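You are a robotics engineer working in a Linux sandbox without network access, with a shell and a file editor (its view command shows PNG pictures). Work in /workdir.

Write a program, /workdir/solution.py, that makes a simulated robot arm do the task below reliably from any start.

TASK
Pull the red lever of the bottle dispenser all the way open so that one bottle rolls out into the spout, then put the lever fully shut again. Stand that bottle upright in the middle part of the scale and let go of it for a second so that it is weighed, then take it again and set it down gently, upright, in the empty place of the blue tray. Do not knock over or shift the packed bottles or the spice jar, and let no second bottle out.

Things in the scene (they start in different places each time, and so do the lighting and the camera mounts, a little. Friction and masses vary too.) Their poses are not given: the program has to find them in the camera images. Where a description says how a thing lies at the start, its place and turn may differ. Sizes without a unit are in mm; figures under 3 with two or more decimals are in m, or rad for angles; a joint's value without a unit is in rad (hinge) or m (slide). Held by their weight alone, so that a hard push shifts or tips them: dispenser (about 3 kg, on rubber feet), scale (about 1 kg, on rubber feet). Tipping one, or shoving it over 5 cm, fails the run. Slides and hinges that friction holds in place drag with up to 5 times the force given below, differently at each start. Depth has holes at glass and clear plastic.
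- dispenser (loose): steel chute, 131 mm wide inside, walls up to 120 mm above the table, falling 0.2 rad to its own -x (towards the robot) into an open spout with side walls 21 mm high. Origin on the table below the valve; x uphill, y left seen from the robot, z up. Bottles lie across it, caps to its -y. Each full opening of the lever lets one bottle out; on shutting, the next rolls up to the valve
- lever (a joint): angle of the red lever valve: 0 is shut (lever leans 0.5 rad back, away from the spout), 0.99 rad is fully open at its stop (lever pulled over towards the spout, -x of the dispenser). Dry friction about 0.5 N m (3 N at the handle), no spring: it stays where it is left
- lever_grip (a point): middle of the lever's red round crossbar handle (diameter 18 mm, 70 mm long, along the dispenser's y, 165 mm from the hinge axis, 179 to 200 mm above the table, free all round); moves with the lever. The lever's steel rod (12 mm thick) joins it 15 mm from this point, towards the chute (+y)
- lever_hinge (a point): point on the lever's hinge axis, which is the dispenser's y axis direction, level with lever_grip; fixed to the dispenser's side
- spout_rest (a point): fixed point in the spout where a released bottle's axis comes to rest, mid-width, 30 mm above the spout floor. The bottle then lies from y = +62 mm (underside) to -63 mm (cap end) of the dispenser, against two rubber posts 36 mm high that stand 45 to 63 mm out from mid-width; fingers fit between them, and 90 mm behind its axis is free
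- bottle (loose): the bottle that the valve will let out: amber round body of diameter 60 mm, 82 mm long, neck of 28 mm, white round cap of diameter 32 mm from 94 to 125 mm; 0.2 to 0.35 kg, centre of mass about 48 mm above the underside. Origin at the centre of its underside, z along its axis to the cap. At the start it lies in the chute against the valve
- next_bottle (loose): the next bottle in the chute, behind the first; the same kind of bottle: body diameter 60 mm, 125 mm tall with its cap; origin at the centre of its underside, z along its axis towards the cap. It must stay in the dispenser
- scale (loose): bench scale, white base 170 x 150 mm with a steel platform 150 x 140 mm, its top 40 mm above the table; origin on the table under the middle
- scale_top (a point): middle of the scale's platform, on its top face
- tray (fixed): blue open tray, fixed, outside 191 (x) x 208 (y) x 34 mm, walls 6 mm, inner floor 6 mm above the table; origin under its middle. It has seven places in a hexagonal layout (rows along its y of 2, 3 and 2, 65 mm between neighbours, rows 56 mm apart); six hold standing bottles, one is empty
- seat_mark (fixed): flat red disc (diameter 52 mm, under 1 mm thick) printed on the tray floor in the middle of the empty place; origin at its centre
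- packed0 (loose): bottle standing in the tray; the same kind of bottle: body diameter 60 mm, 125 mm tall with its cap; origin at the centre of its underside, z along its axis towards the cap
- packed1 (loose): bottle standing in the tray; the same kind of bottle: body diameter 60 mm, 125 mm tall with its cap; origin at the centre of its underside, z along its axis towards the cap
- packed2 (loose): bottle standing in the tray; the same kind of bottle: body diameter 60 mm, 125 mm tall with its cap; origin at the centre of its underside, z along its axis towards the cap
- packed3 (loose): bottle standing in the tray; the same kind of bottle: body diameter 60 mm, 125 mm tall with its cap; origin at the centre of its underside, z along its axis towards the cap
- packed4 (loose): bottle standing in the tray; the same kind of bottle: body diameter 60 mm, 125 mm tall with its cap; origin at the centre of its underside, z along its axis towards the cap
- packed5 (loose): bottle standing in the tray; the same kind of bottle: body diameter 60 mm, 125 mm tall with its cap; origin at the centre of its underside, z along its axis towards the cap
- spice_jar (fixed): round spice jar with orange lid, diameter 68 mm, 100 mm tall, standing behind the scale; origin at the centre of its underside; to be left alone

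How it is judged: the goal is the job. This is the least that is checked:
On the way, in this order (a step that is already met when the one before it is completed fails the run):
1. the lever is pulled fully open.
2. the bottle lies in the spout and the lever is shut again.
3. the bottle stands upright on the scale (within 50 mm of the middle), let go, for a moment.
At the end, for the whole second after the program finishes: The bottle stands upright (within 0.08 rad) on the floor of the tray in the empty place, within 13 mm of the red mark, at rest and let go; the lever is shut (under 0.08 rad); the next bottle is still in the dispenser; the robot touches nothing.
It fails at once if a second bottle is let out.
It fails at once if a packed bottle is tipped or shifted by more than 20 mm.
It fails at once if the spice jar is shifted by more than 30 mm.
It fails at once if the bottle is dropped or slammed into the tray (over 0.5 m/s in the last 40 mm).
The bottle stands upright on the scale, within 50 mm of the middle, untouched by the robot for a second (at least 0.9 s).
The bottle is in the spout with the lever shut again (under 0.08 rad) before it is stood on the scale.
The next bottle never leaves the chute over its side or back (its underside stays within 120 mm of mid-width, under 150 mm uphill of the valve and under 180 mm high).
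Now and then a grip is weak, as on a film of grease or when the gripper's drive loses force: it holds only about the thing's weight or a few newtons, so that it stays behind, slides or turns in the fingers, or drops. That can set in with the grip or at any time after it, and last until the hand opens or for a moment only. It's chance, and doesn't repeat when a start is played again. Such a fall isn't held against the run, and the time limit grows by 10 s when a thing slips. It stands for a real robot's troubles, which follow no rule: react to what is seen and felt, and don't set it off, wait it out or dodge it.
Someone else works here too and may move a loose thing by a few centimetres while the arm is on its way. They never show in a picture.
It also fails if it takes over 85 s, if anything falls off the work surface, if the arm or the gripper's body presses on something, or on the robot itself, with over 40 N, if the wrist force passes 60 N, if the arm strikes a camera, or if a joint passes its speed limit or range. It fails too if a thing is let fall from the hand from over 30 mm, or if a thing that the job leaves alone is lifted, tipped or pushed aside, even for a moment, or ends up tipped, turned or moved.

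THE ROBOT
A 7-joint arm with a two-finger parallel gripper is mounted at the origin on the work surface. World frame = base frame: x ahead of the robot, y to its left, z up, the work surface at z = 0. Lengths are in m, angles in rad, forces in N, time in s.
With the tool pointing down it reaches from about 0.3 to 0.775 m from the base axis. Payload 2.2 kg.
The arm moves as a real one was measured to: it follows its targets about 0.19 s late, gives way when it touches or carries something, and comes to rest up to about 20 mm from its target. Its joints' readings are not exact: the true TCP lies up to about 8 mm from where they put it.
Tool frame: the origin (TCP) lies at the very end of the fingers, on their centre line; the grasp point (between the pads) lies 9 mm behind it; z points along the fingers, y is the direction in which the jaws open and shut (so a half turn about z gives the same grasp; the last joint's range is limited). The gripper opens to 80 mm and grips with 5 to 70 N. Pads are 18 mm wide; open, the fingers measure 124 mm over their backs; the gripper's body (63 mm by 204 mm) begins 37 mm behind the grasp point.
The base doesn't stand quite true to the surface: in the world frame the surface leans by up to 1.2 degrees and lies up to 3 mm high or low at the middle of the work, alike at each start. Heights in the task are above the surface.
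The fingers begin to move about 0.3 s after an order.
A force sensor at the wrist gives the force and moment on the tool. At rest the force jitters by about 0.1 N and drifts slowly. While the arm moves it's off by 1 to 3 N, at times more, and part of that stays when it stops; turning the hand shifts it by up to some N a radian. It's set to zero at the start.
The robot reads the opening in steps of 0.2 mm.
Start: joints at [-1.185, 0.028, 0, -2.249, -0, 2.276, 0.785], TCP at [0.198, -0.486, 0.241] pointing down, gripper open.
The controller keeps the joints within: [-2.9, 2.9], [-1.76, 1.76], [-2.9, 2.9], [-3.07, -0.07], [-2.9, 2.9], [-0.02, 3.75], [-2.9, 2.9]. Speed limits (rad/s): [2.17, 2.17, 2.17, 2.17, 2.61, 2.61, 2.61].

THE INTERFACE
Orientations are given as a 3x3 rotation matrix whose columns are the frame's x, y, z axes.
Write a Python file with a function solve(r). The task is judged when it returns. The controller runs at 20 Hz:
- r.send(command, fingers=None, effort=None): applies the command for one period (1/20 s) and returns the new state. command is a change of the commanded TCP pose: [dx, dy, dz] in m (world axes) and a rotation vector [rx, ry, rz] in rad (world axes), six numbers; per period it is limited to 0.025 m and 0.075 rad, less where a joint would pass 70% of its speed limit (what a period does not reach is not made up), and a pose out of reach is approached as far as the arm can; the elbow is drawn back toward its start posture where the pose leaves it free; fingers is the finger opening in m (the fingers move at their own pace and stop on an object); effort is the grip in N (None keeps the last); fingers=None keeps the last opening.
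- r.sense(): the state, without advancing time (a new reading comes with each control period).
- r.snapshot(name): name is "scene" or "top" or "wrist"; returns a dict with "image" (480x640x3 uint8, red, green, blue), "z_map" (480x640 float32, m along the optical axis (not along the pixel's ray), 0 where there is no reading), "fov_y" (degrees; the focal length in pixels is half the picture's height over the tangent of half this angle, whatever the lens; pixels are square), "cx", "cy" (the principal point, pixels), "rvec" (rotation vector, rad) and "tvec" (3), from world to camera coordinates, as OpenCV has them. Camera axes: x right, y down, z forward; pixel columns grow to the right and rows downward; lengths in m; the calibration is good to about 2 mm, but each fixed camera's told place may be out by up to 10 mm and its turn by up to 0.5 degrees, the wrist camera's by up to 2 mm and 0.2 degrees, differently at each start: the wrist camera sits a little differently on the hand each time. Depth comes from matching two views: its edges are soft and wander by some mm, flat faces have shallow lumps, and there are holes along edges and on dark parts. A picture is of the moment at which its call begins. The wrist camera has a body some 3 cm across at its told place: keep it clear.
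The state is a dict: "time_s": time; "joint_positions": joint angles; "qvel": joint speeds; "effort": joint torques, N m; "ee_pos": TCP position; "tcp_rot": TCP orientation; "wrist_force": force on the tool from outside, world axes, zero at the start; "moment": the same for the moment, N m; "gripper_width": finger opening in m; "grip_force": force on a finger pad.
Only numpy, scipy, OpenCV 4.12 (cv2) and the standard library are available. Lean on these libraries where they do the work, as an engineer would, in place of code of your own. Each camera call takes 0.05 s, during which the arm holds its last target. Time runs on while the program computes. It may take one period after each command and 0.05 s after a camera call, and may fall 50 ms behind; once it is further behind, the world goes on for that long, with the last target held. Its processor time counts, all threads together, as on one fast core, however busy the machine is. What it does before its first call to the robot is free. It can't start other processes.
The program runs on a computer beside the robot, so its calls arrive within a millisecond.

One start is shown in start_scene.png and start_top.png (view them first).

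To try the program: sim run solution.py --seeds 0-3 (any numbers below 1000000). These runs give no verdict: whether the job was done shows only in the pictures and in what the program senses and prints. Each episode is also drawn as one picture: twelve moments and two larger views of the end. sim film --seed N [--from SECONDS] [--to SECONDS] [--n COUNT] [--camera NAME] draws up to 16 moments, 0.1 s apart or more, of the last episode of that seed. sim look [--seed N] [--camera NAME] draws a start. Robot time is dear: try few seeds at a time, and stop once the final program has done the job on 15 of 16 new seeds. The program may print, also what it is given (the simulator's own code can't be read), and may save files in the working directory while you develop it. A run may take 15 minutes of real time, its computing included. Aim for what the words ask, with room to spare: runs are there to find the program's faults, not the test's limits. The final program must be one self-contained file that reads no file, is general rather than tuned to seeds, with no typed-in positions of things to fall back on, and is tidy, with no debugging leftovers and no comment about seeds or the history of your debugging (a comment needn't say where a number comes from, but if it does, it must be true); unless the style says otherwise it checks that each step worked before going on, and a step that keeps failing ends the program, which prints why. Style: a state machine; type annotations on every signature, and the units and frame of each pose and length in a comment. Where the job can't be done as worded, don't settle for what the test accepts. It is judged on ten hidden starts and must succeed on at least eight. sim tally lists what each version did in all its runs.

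```bash
cd /workdir; ls -la; sim --help; nproc; python3 -c "import sys;print(sys.version)"
```

View /workdir/start_scene.png

View /workdir/start_top.png

```text
total 896
drwxr-xr-x  3 agent agent   4096 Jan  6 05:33 .
drwxr-xr-x 23 root  root    4096 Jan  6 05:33 ..
drwxr-xr-x  2 agent agent   4096 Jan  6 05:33 pics
-rw-r--r--  1 agent agent 440970 Jan  1  1970 start_scene.png
-rw-r--r--  1 agent agent 458951 Jan  1  1970 start_top.png
usage: sim [-h] {run,look,film,tally} ...

positional arguments:
  {run,look,film,tally}

options:
  -h, --help            show this help message and exit
4
3.13.15 (main, Aug  5 2026, 12:25:43) [GCC 15.3.0]
```

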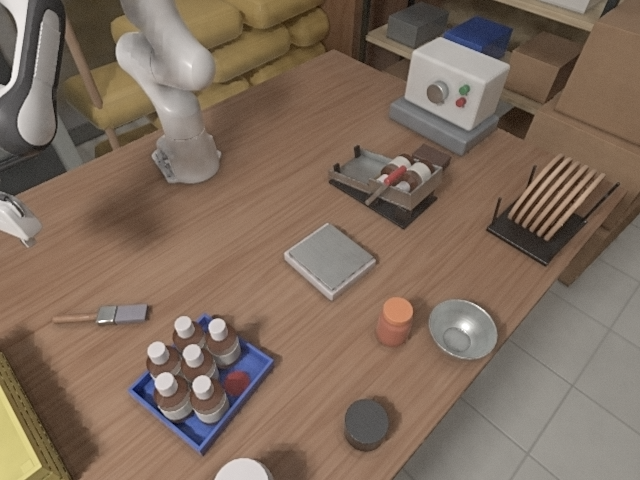

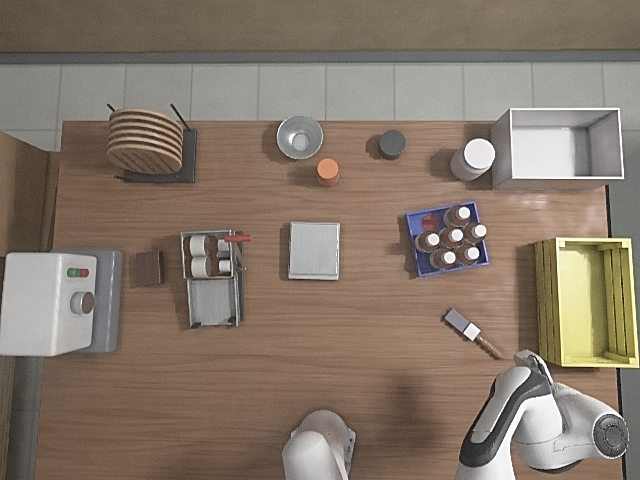

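```bash
cd /workdir; for c in run look film tally; do sim $c --help; done; ls pics; python3 -c "import cv2,scipy,numpy;print(cv2.__version__,scipy.__version__,numpy.__version__)"; python3 -c "import matplotlib"; sim tally
```

```bash
cd /workdir; for s in 1 2 3; do sim look --seed $s --camera top; done; sim look --seed 1 --camera wrist; ls pics
```

```text
usage: sim run [-h] [--seeds SEEDS] [--film] program

positional arguments:
  program

options:
  -h, --help     show this help message and exit
  --seeds SEEDS
  --film
usage: sim look [-h] [--seed SEED] [--camera CAMERA]

options:
  -h, --help       show this help message and exit
  --seed SEED
  --camera CAMERA
usage: sim film [-h] [--seed SEED] [--from START] [--to STOP] [--n N]
                [--camera CAMERA]

options:
  -h, --help       show this help message and exit
  --seed SEED
  --from START
  --to STOP
  --n N
  --camera CAMERA
usage: sim tally [-h] [program]

positional arguments:
  program

options:
  -h, --help  show this help message and exit
4.12.0 1.16.1 2.3.5
no runs yet
Traceback (most recent call last):
  File "<string>", line 1, in <module>
    import matplotlib
ModuleNotFoundError: No module named 'matplotlib'
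```

```text
picture: /workdir/pics/look_1.png
picture: /workdir/pics/look_2.png
picture: /workdir/pics/look_3.png
picture: /workdir/pics/look_4.png
look_1.png
look_2.png
look_3.png
look_4.png
```

View /workdir/pics/look_1.png

View /workdir/pics/look_2.png

View /workdir/pics/look_3.png

View /workdir/pics/look_4.png

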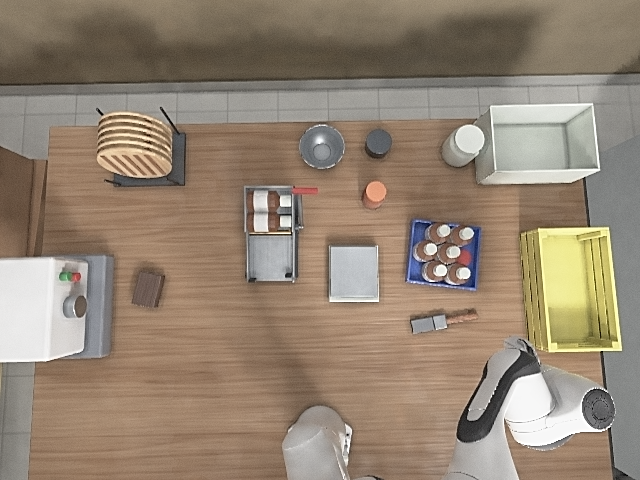

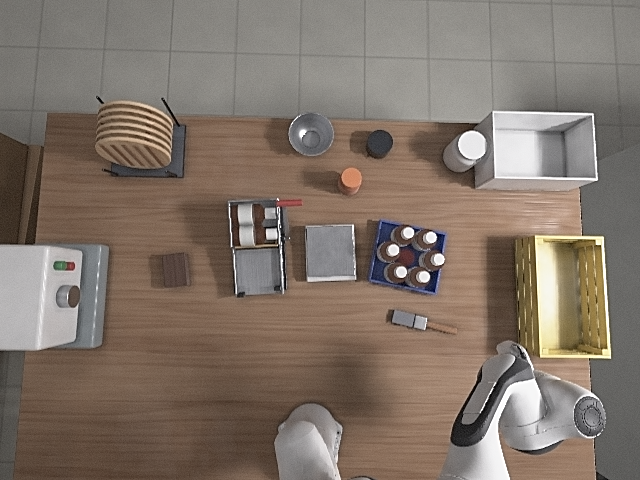

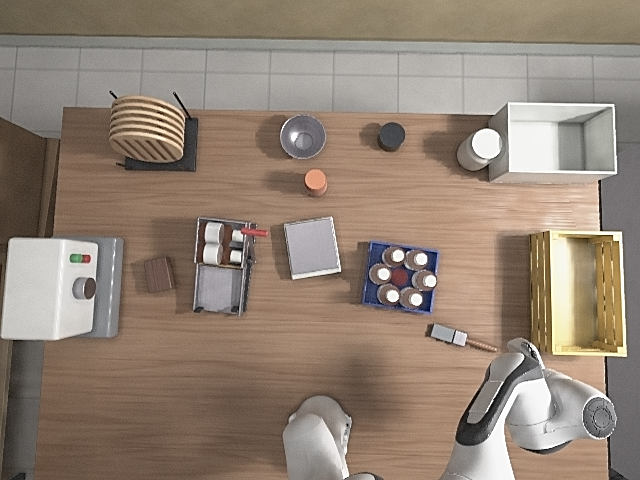

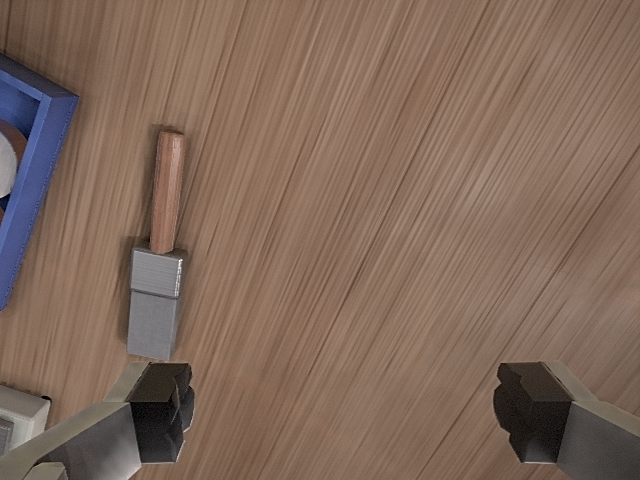

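```bash
mkdir -p /workdir/dev/data; cd /workdir; cat > dev/probe1.py <<'EOF'
import numpy as np, pickle, time, cv2
from scipy.spatial.transform import Rotation as Rot
def solve(r):
    log=[]; shots=[]
    s=r.sense(); cp=np.array(s['ee_pos']); cR=np.array(s['tcp_rot'])
    print(s)
    def shot(n,tag):
        st=r.sense(); shots.append((tag,n,st,r.snapshot(n)))
    def move(p,R,T,hold=1.0,f=None):
        nonlocal cp,cR
        p0=cp.copy();R0=cR.copy(); rv=Rot.from_matrix(R@R0.T).as_rotvec(); n=int(T*20)
        for i in range(1,n+int(hold*20)+1):
            u=min(1,i/n); u=u**3*(10-15*u+6*u*u)
            q=p0+(np.array(p)-p0)*u; Q=Rot.from_rotvec(rv*u).as_matrix()@R0
            st=r.send(np.r_[q-cp,Rot.from_matrix(Q@cR.T).as_rotvec()],fingers=f)
            cp,cR=q,Q; log.append((cp.copy(),cR.copy(),st))
    for n in ('top','scene','wrist'): shot(n,'start')
    D=np.diag([1.,-1,-1])
    move([0.45,-0.3,0.30],D,2); shot('wrist','tray')
    move([0.45,0.0,0.30],D,1.5); shot('wrist','scale')
    move([0.45,0.25,0.30],D,1.5); shot('wrist','disp'); shot('top','disp'); shot('scene','disp')
    move([0.455,0.25,0.30],D,.3,f=0.03)
    move([0.46,0.25,0.30],D,.3); shot('wrist','disp2')
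    move([0.46,0.245,0.30],D,.3,f=0.0)
    shot('wrist','closed')
    move([0.46,0.245,0.295],D,.3,f=0.08)
    Rz=Rot.from_euler('z',90,degrees=True).as_matrix()
    move([0.5,0.2,0.30],Rz@D,2); shot('wrist','disp3')
    pickle.dump((log,shots),open('/workdir/dev/data/probe1.pkl','wb'))
EOF
time sim run dev/probe1.py --seeds 0
```

```text
seed 0: ran (18.05 s)
  peaks (forces smoothed over 0.04 s; joint_speed as a share of its limit): {'wrist_N': 1.56, 'joint_speed': 0.59}
  printed:
    {'time_s': 0.0, 'joint_positions': array([-1.18511116e+00,  3.28342560e-02,  1.21644062e-04, -2.24805752e+00,
           -1.39718108e-05,  2.27630332e+00,  7.85421302e-01]), 'qvel': array([-6.93895513e-04, -4.83602371e-04, -7.11766734e-04, -1.00937592e-04,
            5.33290005e-04,  1.39885679e-03,  9.19197655e-05]), 'effort': array([  0.17305104, -30.18375645,   0.23148962,  21.18837553,
             0.46782532,   2.39231118,  -0.04065558]), 'ee_pos': array([ 0.19748164, -0.48621759,  0.23874762]), 'tcp_rot': array([[ 3.76288641e-01, -9.26500867e-01, -1.73281546e-03],
           [-9.26491125e-01, -3.76292630e-01,  4.24866724e-03],
           [-4.58843957e-03,  6.71292314e-06, -9.99989473e-01]]), 'wrist_force': array([0., 0., 0.]), 'moment': array([-0.00434985, -0.00281365, -0.00654287]), 'grip_force': 0.0, 'gripper_width': 0.080411}
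seed 0 drawn, picture: /workdir/pics/film_1_0.png
1 run

real	0m22.875s
user	0m0.038s
sys	0m0.004s
```

```bash
cd /workdir; cat > dev/an1.py <<'EOF'
import pickle,numpy as np,cv2
from scipy.spatial.transform import Rotation as Rot
np.set_printoptions(precision=4,suppress=True,linewidth=160)
log,shots=pickle.load(open('dev/data/probe1.pkl','rb'))
ims=[]
for tag,n,st,c in shots:
    R=cv2.Rodrigues(np.array(c['rvec']))[0]; C=-R.T@np.array(c['tvec'])
    print(tag,n,c['fov_y'],c['cx'],c['cy'],C)
    if n=='wrist':
        print('  in tool',st['tcp_rot'].T@(C-st['ee_pos']),Rot.from_matrix(st['tcp_rot'].T@R.T).as_rotvec())
    z=c['z_map'];f=240/np.tan(np.radians(c['fov_y'])/2)
    v,u=np.mgrid[:480,:640]
    P=np.stack([(u-c['cx'])/f*z,(v-c['cy'])/f*z,z],-1)@R+C
    h=cv2.applyColorMap(np.clip((P[...,2]+0.02)/0.24*255,0,255).astype(np.uint8),cv2.COLORMAP_TURBO); h[z==0]=0
    cv2.imwrite(f'dev/data/{tag}_{n}.png',np.hstack([c['image'][...,::-1],h]))
for i,(p,R,s) in enumerate(log):
    if i%4==3: print(round(s['time_s'],2),p,(s['ee_pos']-p)*1000,Rot.from_matrix(s['tcp_rot']@R.T).as_rotvec(),s['wrist_force'],round(s['gripper_width'],4))
EOF
python3 dev/an1.py
```

```text
start top 59.952206126826404 320.5783519982231 235.2015861059254 [ 0.4409 -0.0056  1.26  ]
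start scene 57.54143314700731 319.2325553974752 238.84223425327937 [ 0.9776 -0.4354  0.8981]
start wrist 60.034987239160145 315.7119707096113 241.5418344571493 [ 0.2321 -0.548   0.3307]
  in tool [ 0.0699 -0.0089 -0.0923] [-0.2628 -0.2627  1.5551]
tray wrist 60.034987239160145 315.7119707096113 241.5418344571493 [ 0.5173 -0.2905  0.3903]
  in tool [ 0.0698 -0.0088 -0.0923] [-0.2629 -0.2627  1.5552]
scale wrist 60.034987239160145 315.7119707096113 241.5418344571493 [0.5237 0.0092 0.3922]
  in tool [ 0.0699 -0.0089 -0.0923] [-0.2629 -0.2626  1.5551]
disp wrist 60.034987239160145 315.7119707096113 241.5418344571493 [0.5154 0.2572 0.391 ]
  in tool [ 0.0699 -0.0089 -0.0923] [-0.2628 -0.2626  1.5551]
disp top 59.952206126826404 320.5783519982231 235.2015861059254 [ 0.4409 -0.0056  1.26  ]
disp scene 57.54143314700731 319.2325553974752 238.84223425327937 [ 0.9776 -0.4354  0.8981]
disp2 wrist 60.034987239160145 315.7119707096113 241.5418344571493 [0.5256 0.2574 0.3904]
  in tool [ 0.0699 -0.0089 -0.0923] [-0.2629 -0.2627  1.5551]
closed wrist 60.034987239160145 315.7119707096113 241.5418344571493 [0.5275 0.2535 0.3906]
  in tool [ 0.0699 -0.0088 -0.0923] [-0.2629 -0.2627  1.5552]
disp3 wrist 60.034987239160145 315.7119707096113 241.5418344571493 [0.4878 0.2702 0.3903]
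  in tool [ 0.0699 -0.0089 -0.0923] [-0.2628 -0.2627  1.5551]
0.35 [ 0.1996 -0.4846  0.2393] [-2.17   -1.6112 -0.5157] [-0.      0.     -0.0101] [0.092  0.1956 0.0475] 0.0804
0.55 [ 0.2121 -0.4754  0.2423] [-13.2798 -10.2466  -3.5481] [ 0.0001  0.0002 -0.064 ] [-0.7357 -0.1869 -0.6936] 0.0804
0.75 [ 0.2387 -0.4558  0.2487] [-25.4379 -23.6983  -9.9343] [ 0.0006  0.     -0.1295] [-2.4987 -1.3811  0.7049] 0.0804
0.95 [ 0.2776 -0.4271  0.2582] [-32.2773 -36.9204 -15.6729] [-0.0037 -0.0035 -0.1845] [-1.5145 -1.7465 -1.2199] 0.0804
1.15 [ 0.3237 -0.3931  0.2694] [-35.458  -41.9016 -17.111 ] [-0.0057 -0.0044 -0.2164] [ 0.1955 -0.2201 -0.0244] 0.0804
1.35 [ 0.3698 -0.3591  0.2806] [-35.525  -37.8554 -16.679 ] [-0.0099 -0.0048 -0.2175] [-1.4052  1.3794 -2.156 ] 0.0804
1.55 [ 0.4088 -0.3304  0.29  ] [-31.9609 -27.9382 -15.7227] [-0.0138 -0.0061 -0.1884] [-1.0752  1.1961  0.4142] 0.0804
1.75 [ 0.4354 -0.3108  0.2965] [-23.7954 -16.8483 -10.2336] [-0.0168 -0.0101 -0.1366] [-0.6426  1.044  -0.3747] 0.0804
1.95 [ 0.4478 -0.3016  0.2995] [-13.5408  -6.0283  -3.8133] [-0.0183 -0.0145 -0.0764] [ 0.5516  0.0019 -0.2045] 0.0804
2.15 [ 0.45 -0.3   0.3 ] [-4.1864  0.4047 -1.8935] [-0.0162 -0.0159 -0.0301] [-1.3337  0.1936 -0.4866] 0.0804
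2.35 [ 0.45 -0.3   0.3 ] [-1.1142  1.3622 -2.7526] [-0.0138 -0.0154 -0.0162] [-1.1965 -0.4944 -0.0558] 0.0804
2.55 [ 0.45 -0.3   0.3 ] [-1.3455  0.3628 -3.064 ] [-0.013  -0.0151 -0.0148] [-1.3848 -0.6113 -0.3291] 0.0804
2.75 [ 0.45 -0.3   0.3 ] [-1.3335  0.3048 -2.9318] [-0.0129 -0.0152 -0.0145] [-1.4505 -0.3791 -0.276 ] 0.0804
2.95 [ 0.45 -0.3   0.3 ] [-1.2221  0.4558 -2.8994] [-0.0128 -0.0154 -0.0142] [-1.3241 -0.4371 -0.1966] 0.0804
3.15 [ 0.45 -0.3   0.3 ] [-1.2008  0.494  -2.8869] [-0.0127 -0.0154 -0.0141] [-1.1102 -0.5648 -0.4814] 0.0804
3.4 [ 0.45   -0.2942  0.3   ] [-1.1638 -5.159  -2.8928] [-0.0125 -0.0154 -0.0139] [-1.4045 -0.7054 -0.0398] 0.0804
3.6 [ 0.45   -0.2634  0.3   ] [  1.2251 -31.0581  -3.1915] [-0.0106 -0.0128 -0.0039] [-2.1965 -0.9388 -0.8665] 0.0804
3.8 [ 0.45   -0.2048  0.3   ] [  8.8069 -64.7966  -5.83  ] [-0.0031 -0.0063  0.0148] [-0.6573 -2.6953  0.5835] 0.0804
4.0 [ 0.45   -0.1313  0.3   ] [ 15.7302 -76.9816  -6.7839] [0.0066 0.0004 0.0197] [-2.4897 -0.6449 -0.6295] 0.0804
4.2 [ 0.45  -0.063  0.3  ] [ 17.3075 -64.6212  -3.7888] [0.0057 0.0019 0.0245] [ 0.3109 -1.8078  1.3603] 0.0804
4.4 [ 0.45   -0.0174  0.3   ] [ 12.5843 -39.252   -1.5926] [-0.0016  0.0003  0.0272] [-2.5744  1.2181  0.2124] 0.0804
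4.6 [ 0.45   -0.0008  0.3   ] [  7.5481 -13.3794  -0.9784] [-0.0077 -0.0011  0.0273] [-0.8013  1.1493 -0.0997] 0.0804
4.8 [0.45 0.   0.3 ] [ 5.7909 -0.6657 -1.485 ] [-0.0089 -0.0002  0.0261] [-1.4352 -0.1475 -0.395 ] 0.0804
5.0 [0.45 0.   0.3 ] [ 5.2609 -1.0967 -1.4309] [-0.004  -0.0004  0.0222] [-1.1179 -0.7521  0.02  ] 0.0804
5.2 [0.45 0.   0.3 ] [ 4.9457 -1.6557 -0.9833] [ 0.0021 -0.0015  0.0194] [-1.4289 -0.8947 -0.3323] 0.0804
5.4 [0.45 0.   0.3 ] [ 4.6364 -0.433  -0.7102] [ 0.0074 -0.0021  0.018 ] [-1.5562 -0.1946 -0.4353] 0.0804
5.6 [0.45 0.   0.3 ] [ 4.3333  0.1919 -0.4932] [ 0.0107 -0.0025  0.0169] [-1.4215 -0.7969 -0.1004] 0.0804
5.85 [0.45   0.0007 0.3   ] [ 4.0073 -0.4877 -0.2203] [ 0.0108 -0.0027  0.0166] [-1.2524 -0.6484 -0.0895] 0.0804
6.05 [0.45   0.0145 0.3   ] [  3.8319 -12.7761  -0.0965] [ 0.011  -0.0028  0.0159] [-1.2496 -1.1351  0.0983] 0.0804
6.25 [0.45   0.0525 0.3   ] [  3.5469 -36.3045  -0.058 ] [ 0.0115 -0.0025  0.014 ] [-2.0616 -1.9764  0.2958] 0.0804
6.45 [0.45   0.1094 0.3   ] [  0.576  -55.5958  -0.7565] [ 0.0054 -0.0007  0.0139] [-1.0945 -0.9866 -0.3908] 0.0804
6.65 [0.45   0.1706 0.3   ] [ -5.699  -59.0184  -0.6232] [-0.0062 -0.0031  0.0163] [-0.087  -1.204  -0.4022] 0.0804
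6.85 [0.45   0.2195 0.3   ] [ -9.5455 -46.5751   1.1164] [-0.0042 -0.0083  0.0167] [ 0.1372 -0.4671  1.5845] 0.0804
7.05 [0.45   0.2452 0.3   ] [-10.0101 -25.7341   0.9531] [ 0.0006 -0.0089  0.017 ] [-1.3061 -0.5127  0.8487] 0.0804
7.25 [0.45 0.25 0.3 ] [-7.6041 -6.5432 -1.0262] [ 0.0036 -0.0061  0.0176] [-1.5617  0.4965 -0.6807] 0.0804
7.45 [0.45 0.25 0.3 ] [-5.1643 -1.1367 -2.5277] [ 0.0054 -0.0032  0.0178] [-1.2767 -0.1072  0.0364] 0.0804
7.65 [0.45 0.25 0.3 ] [-3.7802 -2.4399 -2.3038] [ 0.0066 -0.0032  0.0162] [-1.3042 -0.7204  0.0126] 0.0804
7.85 [0.45 0.25 0.3 ] [-3.7912 -2.3732 -1.911 ] [ 0.0071 -0.0037  0.0166] [-1.1699 -0.4865 -0.0921] 0.0804
8.05 [0.45 0.25 0.3 ] [-3.9325 -2.1005 -1.6561] [ 0.0073 -0.0041  0.0169] [-1.1291 -0.227  -0.2033] 0.0804
8.25 [0.45 0.25 0.3 ] [-3.9329 -2.1243 -1.6657] [ 0.0075 -0.0039  0.0169] [-1.1599 -0.6109  0.1945] 0.0804
8.6 [0.454 0.25  0.3  ] [-7.854  -2.0875 -1.8052] [ 0.0074 -0.0036  0.0171] [-1.3126 -0.5579 -0.1121] 0.0804
8.8 [0.455 0.25  0.3  ] [-6.0991 -2.5287 -1.3776] [ 0.0076 -0.0052  0.0167] [-0.97   -0.4896 -0.0457] 0.0743
9.0 [0.455 0.25  0.3  ] [-4.0829 -2.5047 -1.9889] [ 0.0083 -0.0041  0.0164] [-1.3458 -0.7435  0.1198] 0.0548
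9.2 [0.455 0.25  0.3  ] [-3.9064 -2.1153 -2.2537] [ 0.0085 -0.0036  0.0169] [-1.3683 -0.6732 -0.0874] 0.0348
9.4 [0.455 0.25  0.3  ] [-3.9785 -1.9525 -2.1354] [ 0.0086 -0.0038  0.0171] [-1.2542 -0.6502  0.0918] 0.03
9.6 [0.455 0.25  0.3  ] [-3.9712 -1.9586 -2.0317] [ 0.0088 -0.0039  0.0171] [-1.2663 -0.6467  0.1897] 0.03
9.8 [0.456 0.25  0.3  ] [-5.0169 -1.9764 -1.9945] [ 0.0089 -0.0039  0.0171] [-1.3606 -0.4434 -0.0661] 0.03
10.0 [0.46 0.25 0.3 ] [-7.7611 -2.1108 -1.7427] [ 0.0089 -0.0048  0.0171] [-1.4351 -0.2733 -0.2036] 0.03
10.2 [0.46 0.25 0.3 ] [-4.5627 -2.2754 -1.8057] [ 0.0095 -0.0054  0.0154] [-1.2901 -0.3753 -0.0761] 0.03
10.4 [0.46 0.25 0.3 ] [-3.7306 -1.9457 -2.4113] [ 0.0096 -0.0044  0.0158] [-1.4342 -0.4664  0.0841] 0.03
10.6 [0.46 0.25 0.3 ] [-3.7457 -1.6823 -2.3562] [ 0.0098 -0.0044  0.0166] [-1.015  -0.4779  0.3223] 0.03
10.8 [0.46 0.25 0.3 ] [-3.7324 -1.6762 -2.3258] [ 0.0099 -0.0044  0.017 ] [-1.3708 -0.5423 -0.099 ] 0.03
11.0 [0.46 0.25 0.3 ] [-3.7154 -1.7019 -2.2755] [ 0.01   -0.0045  0.0172] [-1.0867 -0.4861 -0.1162] 0.03
11.25 [0.46  0.246 0.3  ] [-3.6399  2.1254 -2.2392] [ 0.0101 -0.0045  0.0172] [-1.339  -0.3657  0.0608] 0.03
11.45 [0.46  0.245 0.3  ] [-2.2684  0.6229 -2.2265] [ 0.0096 -0.0048  0.0127] [-1.3847 -0.7776 -0.5342] 0.0239
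11.65 [0.46  0.245 0.3  ] [-1.5407 -0.7264 -2.1901] [ 0.0096 -0.0049  0.0101] [-1.2874 -0.3335  0.1602] 0.0044
11.85 [0.46  0.245 0.3  ] [-1.7659 -0.3189 -2.1925] [ 0.0097 -0.0048  0.0112] [-1.4083 -0.563   0.0684] 0.0004
12.05 [0.46  0.245 0.3  ] [-1.8028 -0.2528 -2.1786] [ 0.0098 -0.0048  0.0116] [-1.3944 -0.4297 -0.0905] 0.0004
12.25 [0.46  0.245 0.3  ] [-1.7744 -0.3152 -2.1634] [ 0.0098 -0.0048  0.0117] [-1.103  -0.3639 -0.0066] 0.0004
12.5 [0.46  0.245 0.299] [-1.7651 -0.3009 -1.0818] [ 0.0099 -0.0049  0.0119] [-1.0836 -0.4444  0.1387] 0.0004
12.7 [0.46  0.245 0.295] [-1.7881 -0.333   2.4348] [ 0.0095 -0.0041  0.0121] [-1.2338 -0.6897  0.0227] 0.0004
12.9 [0.46  0.245 0.295] [-1.909  -0.4559  0.0938] [ 0.0076 -0.0001  0.0123] [-1.2231 -0.3162 -0.0883] 0.0162
13.1 [0.46  0.245 0.295] [-1.943  -0.5099 -0.6951] [0.0069 0.0013 0.0124] [-1.1739 -0.4911 -0.1718] 0.0361
13.3 [0.46  0.245 0.295] [-1.9693 -0.4704 -0.6949] [0.007  0.0013 0.0127] [-1.213  -0.6942 -0.2773] 0.0562
13.5 [0.46  0.245 0.295] [-1.9652 -0.4714 -0.691 ] [0.007  0.0014 0.0128] [-1.1513 -0.5682  0.0308] 0.076
13.7 [0.46  0.245 0.295] [-1.9529 -0.4863 -0.6711] [0.007  0.0013 0.0129] [-1.1029 -0.5087  0.0718] 0.08
13.9 [0.4603 0.2446 0.295 ] [-2.2963 -0.1166 -0.726 ] [ 0.0069  0.0013 -0.0004] [-1.3115 -0.6443  0.2172] 0.08
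14.1 [0.4623 0.2424 0.2953] [-4.1738  1.9214 -0.9699] [ 0.0042  0.0001 -0.0728] [-1.5598 -0.252   0.6448] 0.08
14.3 [0.4665 0.2377 0.2958] [-7.3882  4.7893 -1.4824] [ 0.0032 -0.0004 -0.1614] [-1.3213  0.12    0.2491] 0.08
14.5 [0.4727 0.2307 0.2966] [-10.2837   5.485   -2.2098] [ 0.0039  0.     -0.2359] [-1.073   0.0882  0.5849] 0.08
14.7 [0.48   0.2225 0.2975] [-12.0262   5.9493  -2.2829] [ 0.006  -0.0012 -0.2807] [-1.3814 -0.9131 -0.6725] 0.08
14.9 [0.4873 0.2143 0.2984] [-11.9712   6.4869  -2.1715] [ 0.0086 -0.0034 -0.2847] [-2.4888 -2.1303 -0.7707] 0.08
15.1 [0.4935 0.2073 0.2992] [-10.715    6.4312  -2.323 ] [ 0.0104 -0.0057 -0.2469] [-1.7013 -0.539   0.9823] 0.08
15.3 [0.4977 0.2026 0.2997] [-8.4694  5.3025 -2.4756] [ 0.0112 -0.0082 -0.1774] [-1.6872 -2.0066 -0.5072] 0.08
15.5 [0.4997 0.2004 0.3   ] [-5.8747  3.4478 -2.5481] [ 0.0112 -0.0101 -0.0966] [-0.6899 -2.5851  0.5518] 0.08
15.7 [0.5 0.2 0.3] [-4.1013  2.3234 -2.5972] [ 0.0109 -0.0111 -0.0348] [-0.8367 -2.1683  0.0652] 0.08
15.9 [0.5 0.2 0.3] [-3.6584  2.2516 -2.6206] [ 0.0108 -0.0113 -0.0163] [-0.7867 -2.1061 -0.1733] 0.08
16.1 [0.5 0.2 0.3] [-3.607   2.2007 -2.5743] [ 0.0109 -0.0114 -0.0137] [-0.6438 -1.9823  0.128 ] 0.08
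16.3 [0.5 0.2 0.3] [-3.4689  1.8556 -2.5771] [ 0.0108 -0.0114 -0.0136] [-0.8231 -2.2691 -0.2036] 0.08
16.5 [0.5 0.2 0.3] [-3.3349  1.5368 -2.5746] [ 0.0108 -0.0114 -0.0138] [-0.9453 -1.9964 -0.1408] 0.08
16.7 [0.5 0.2 0.3] [-3.2178  1.2417 -2.5779] [ 0.0108 -0.0114 -0.014 ] [-1.0287 -2.0203 -0.0686] 0.08
```

View /workdir/dev/data/start_top.png

View /workdir/dev/data/disp_wrist.png

View /workdir/dev/data/tray_wrist.png

View /workdir/dev/data/scale_wrist.png

View /workdir/dev/data/disp_scene.png

View /workdir/pics/film_1_0.png

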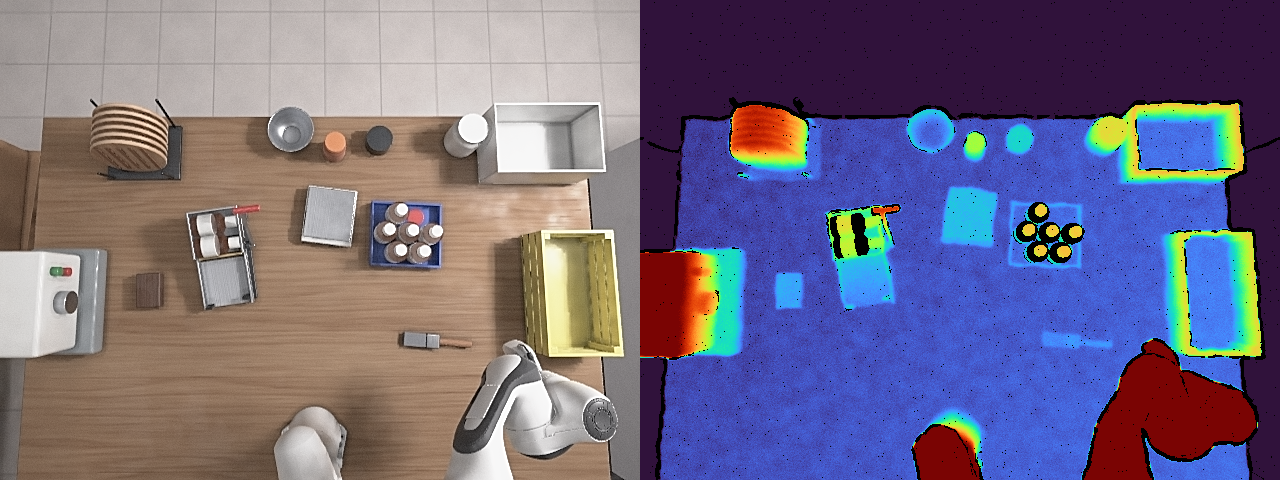

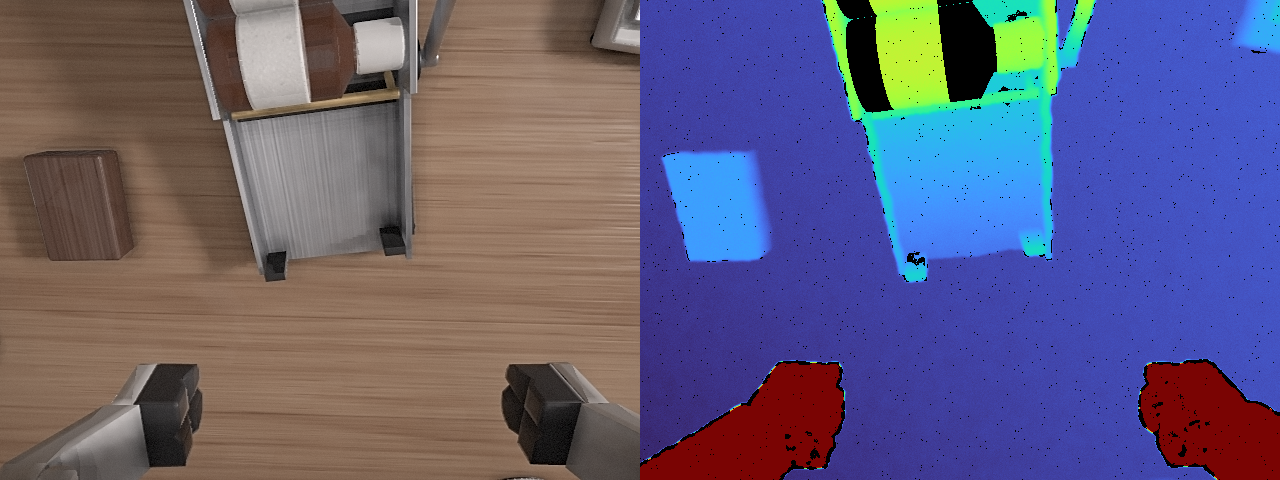

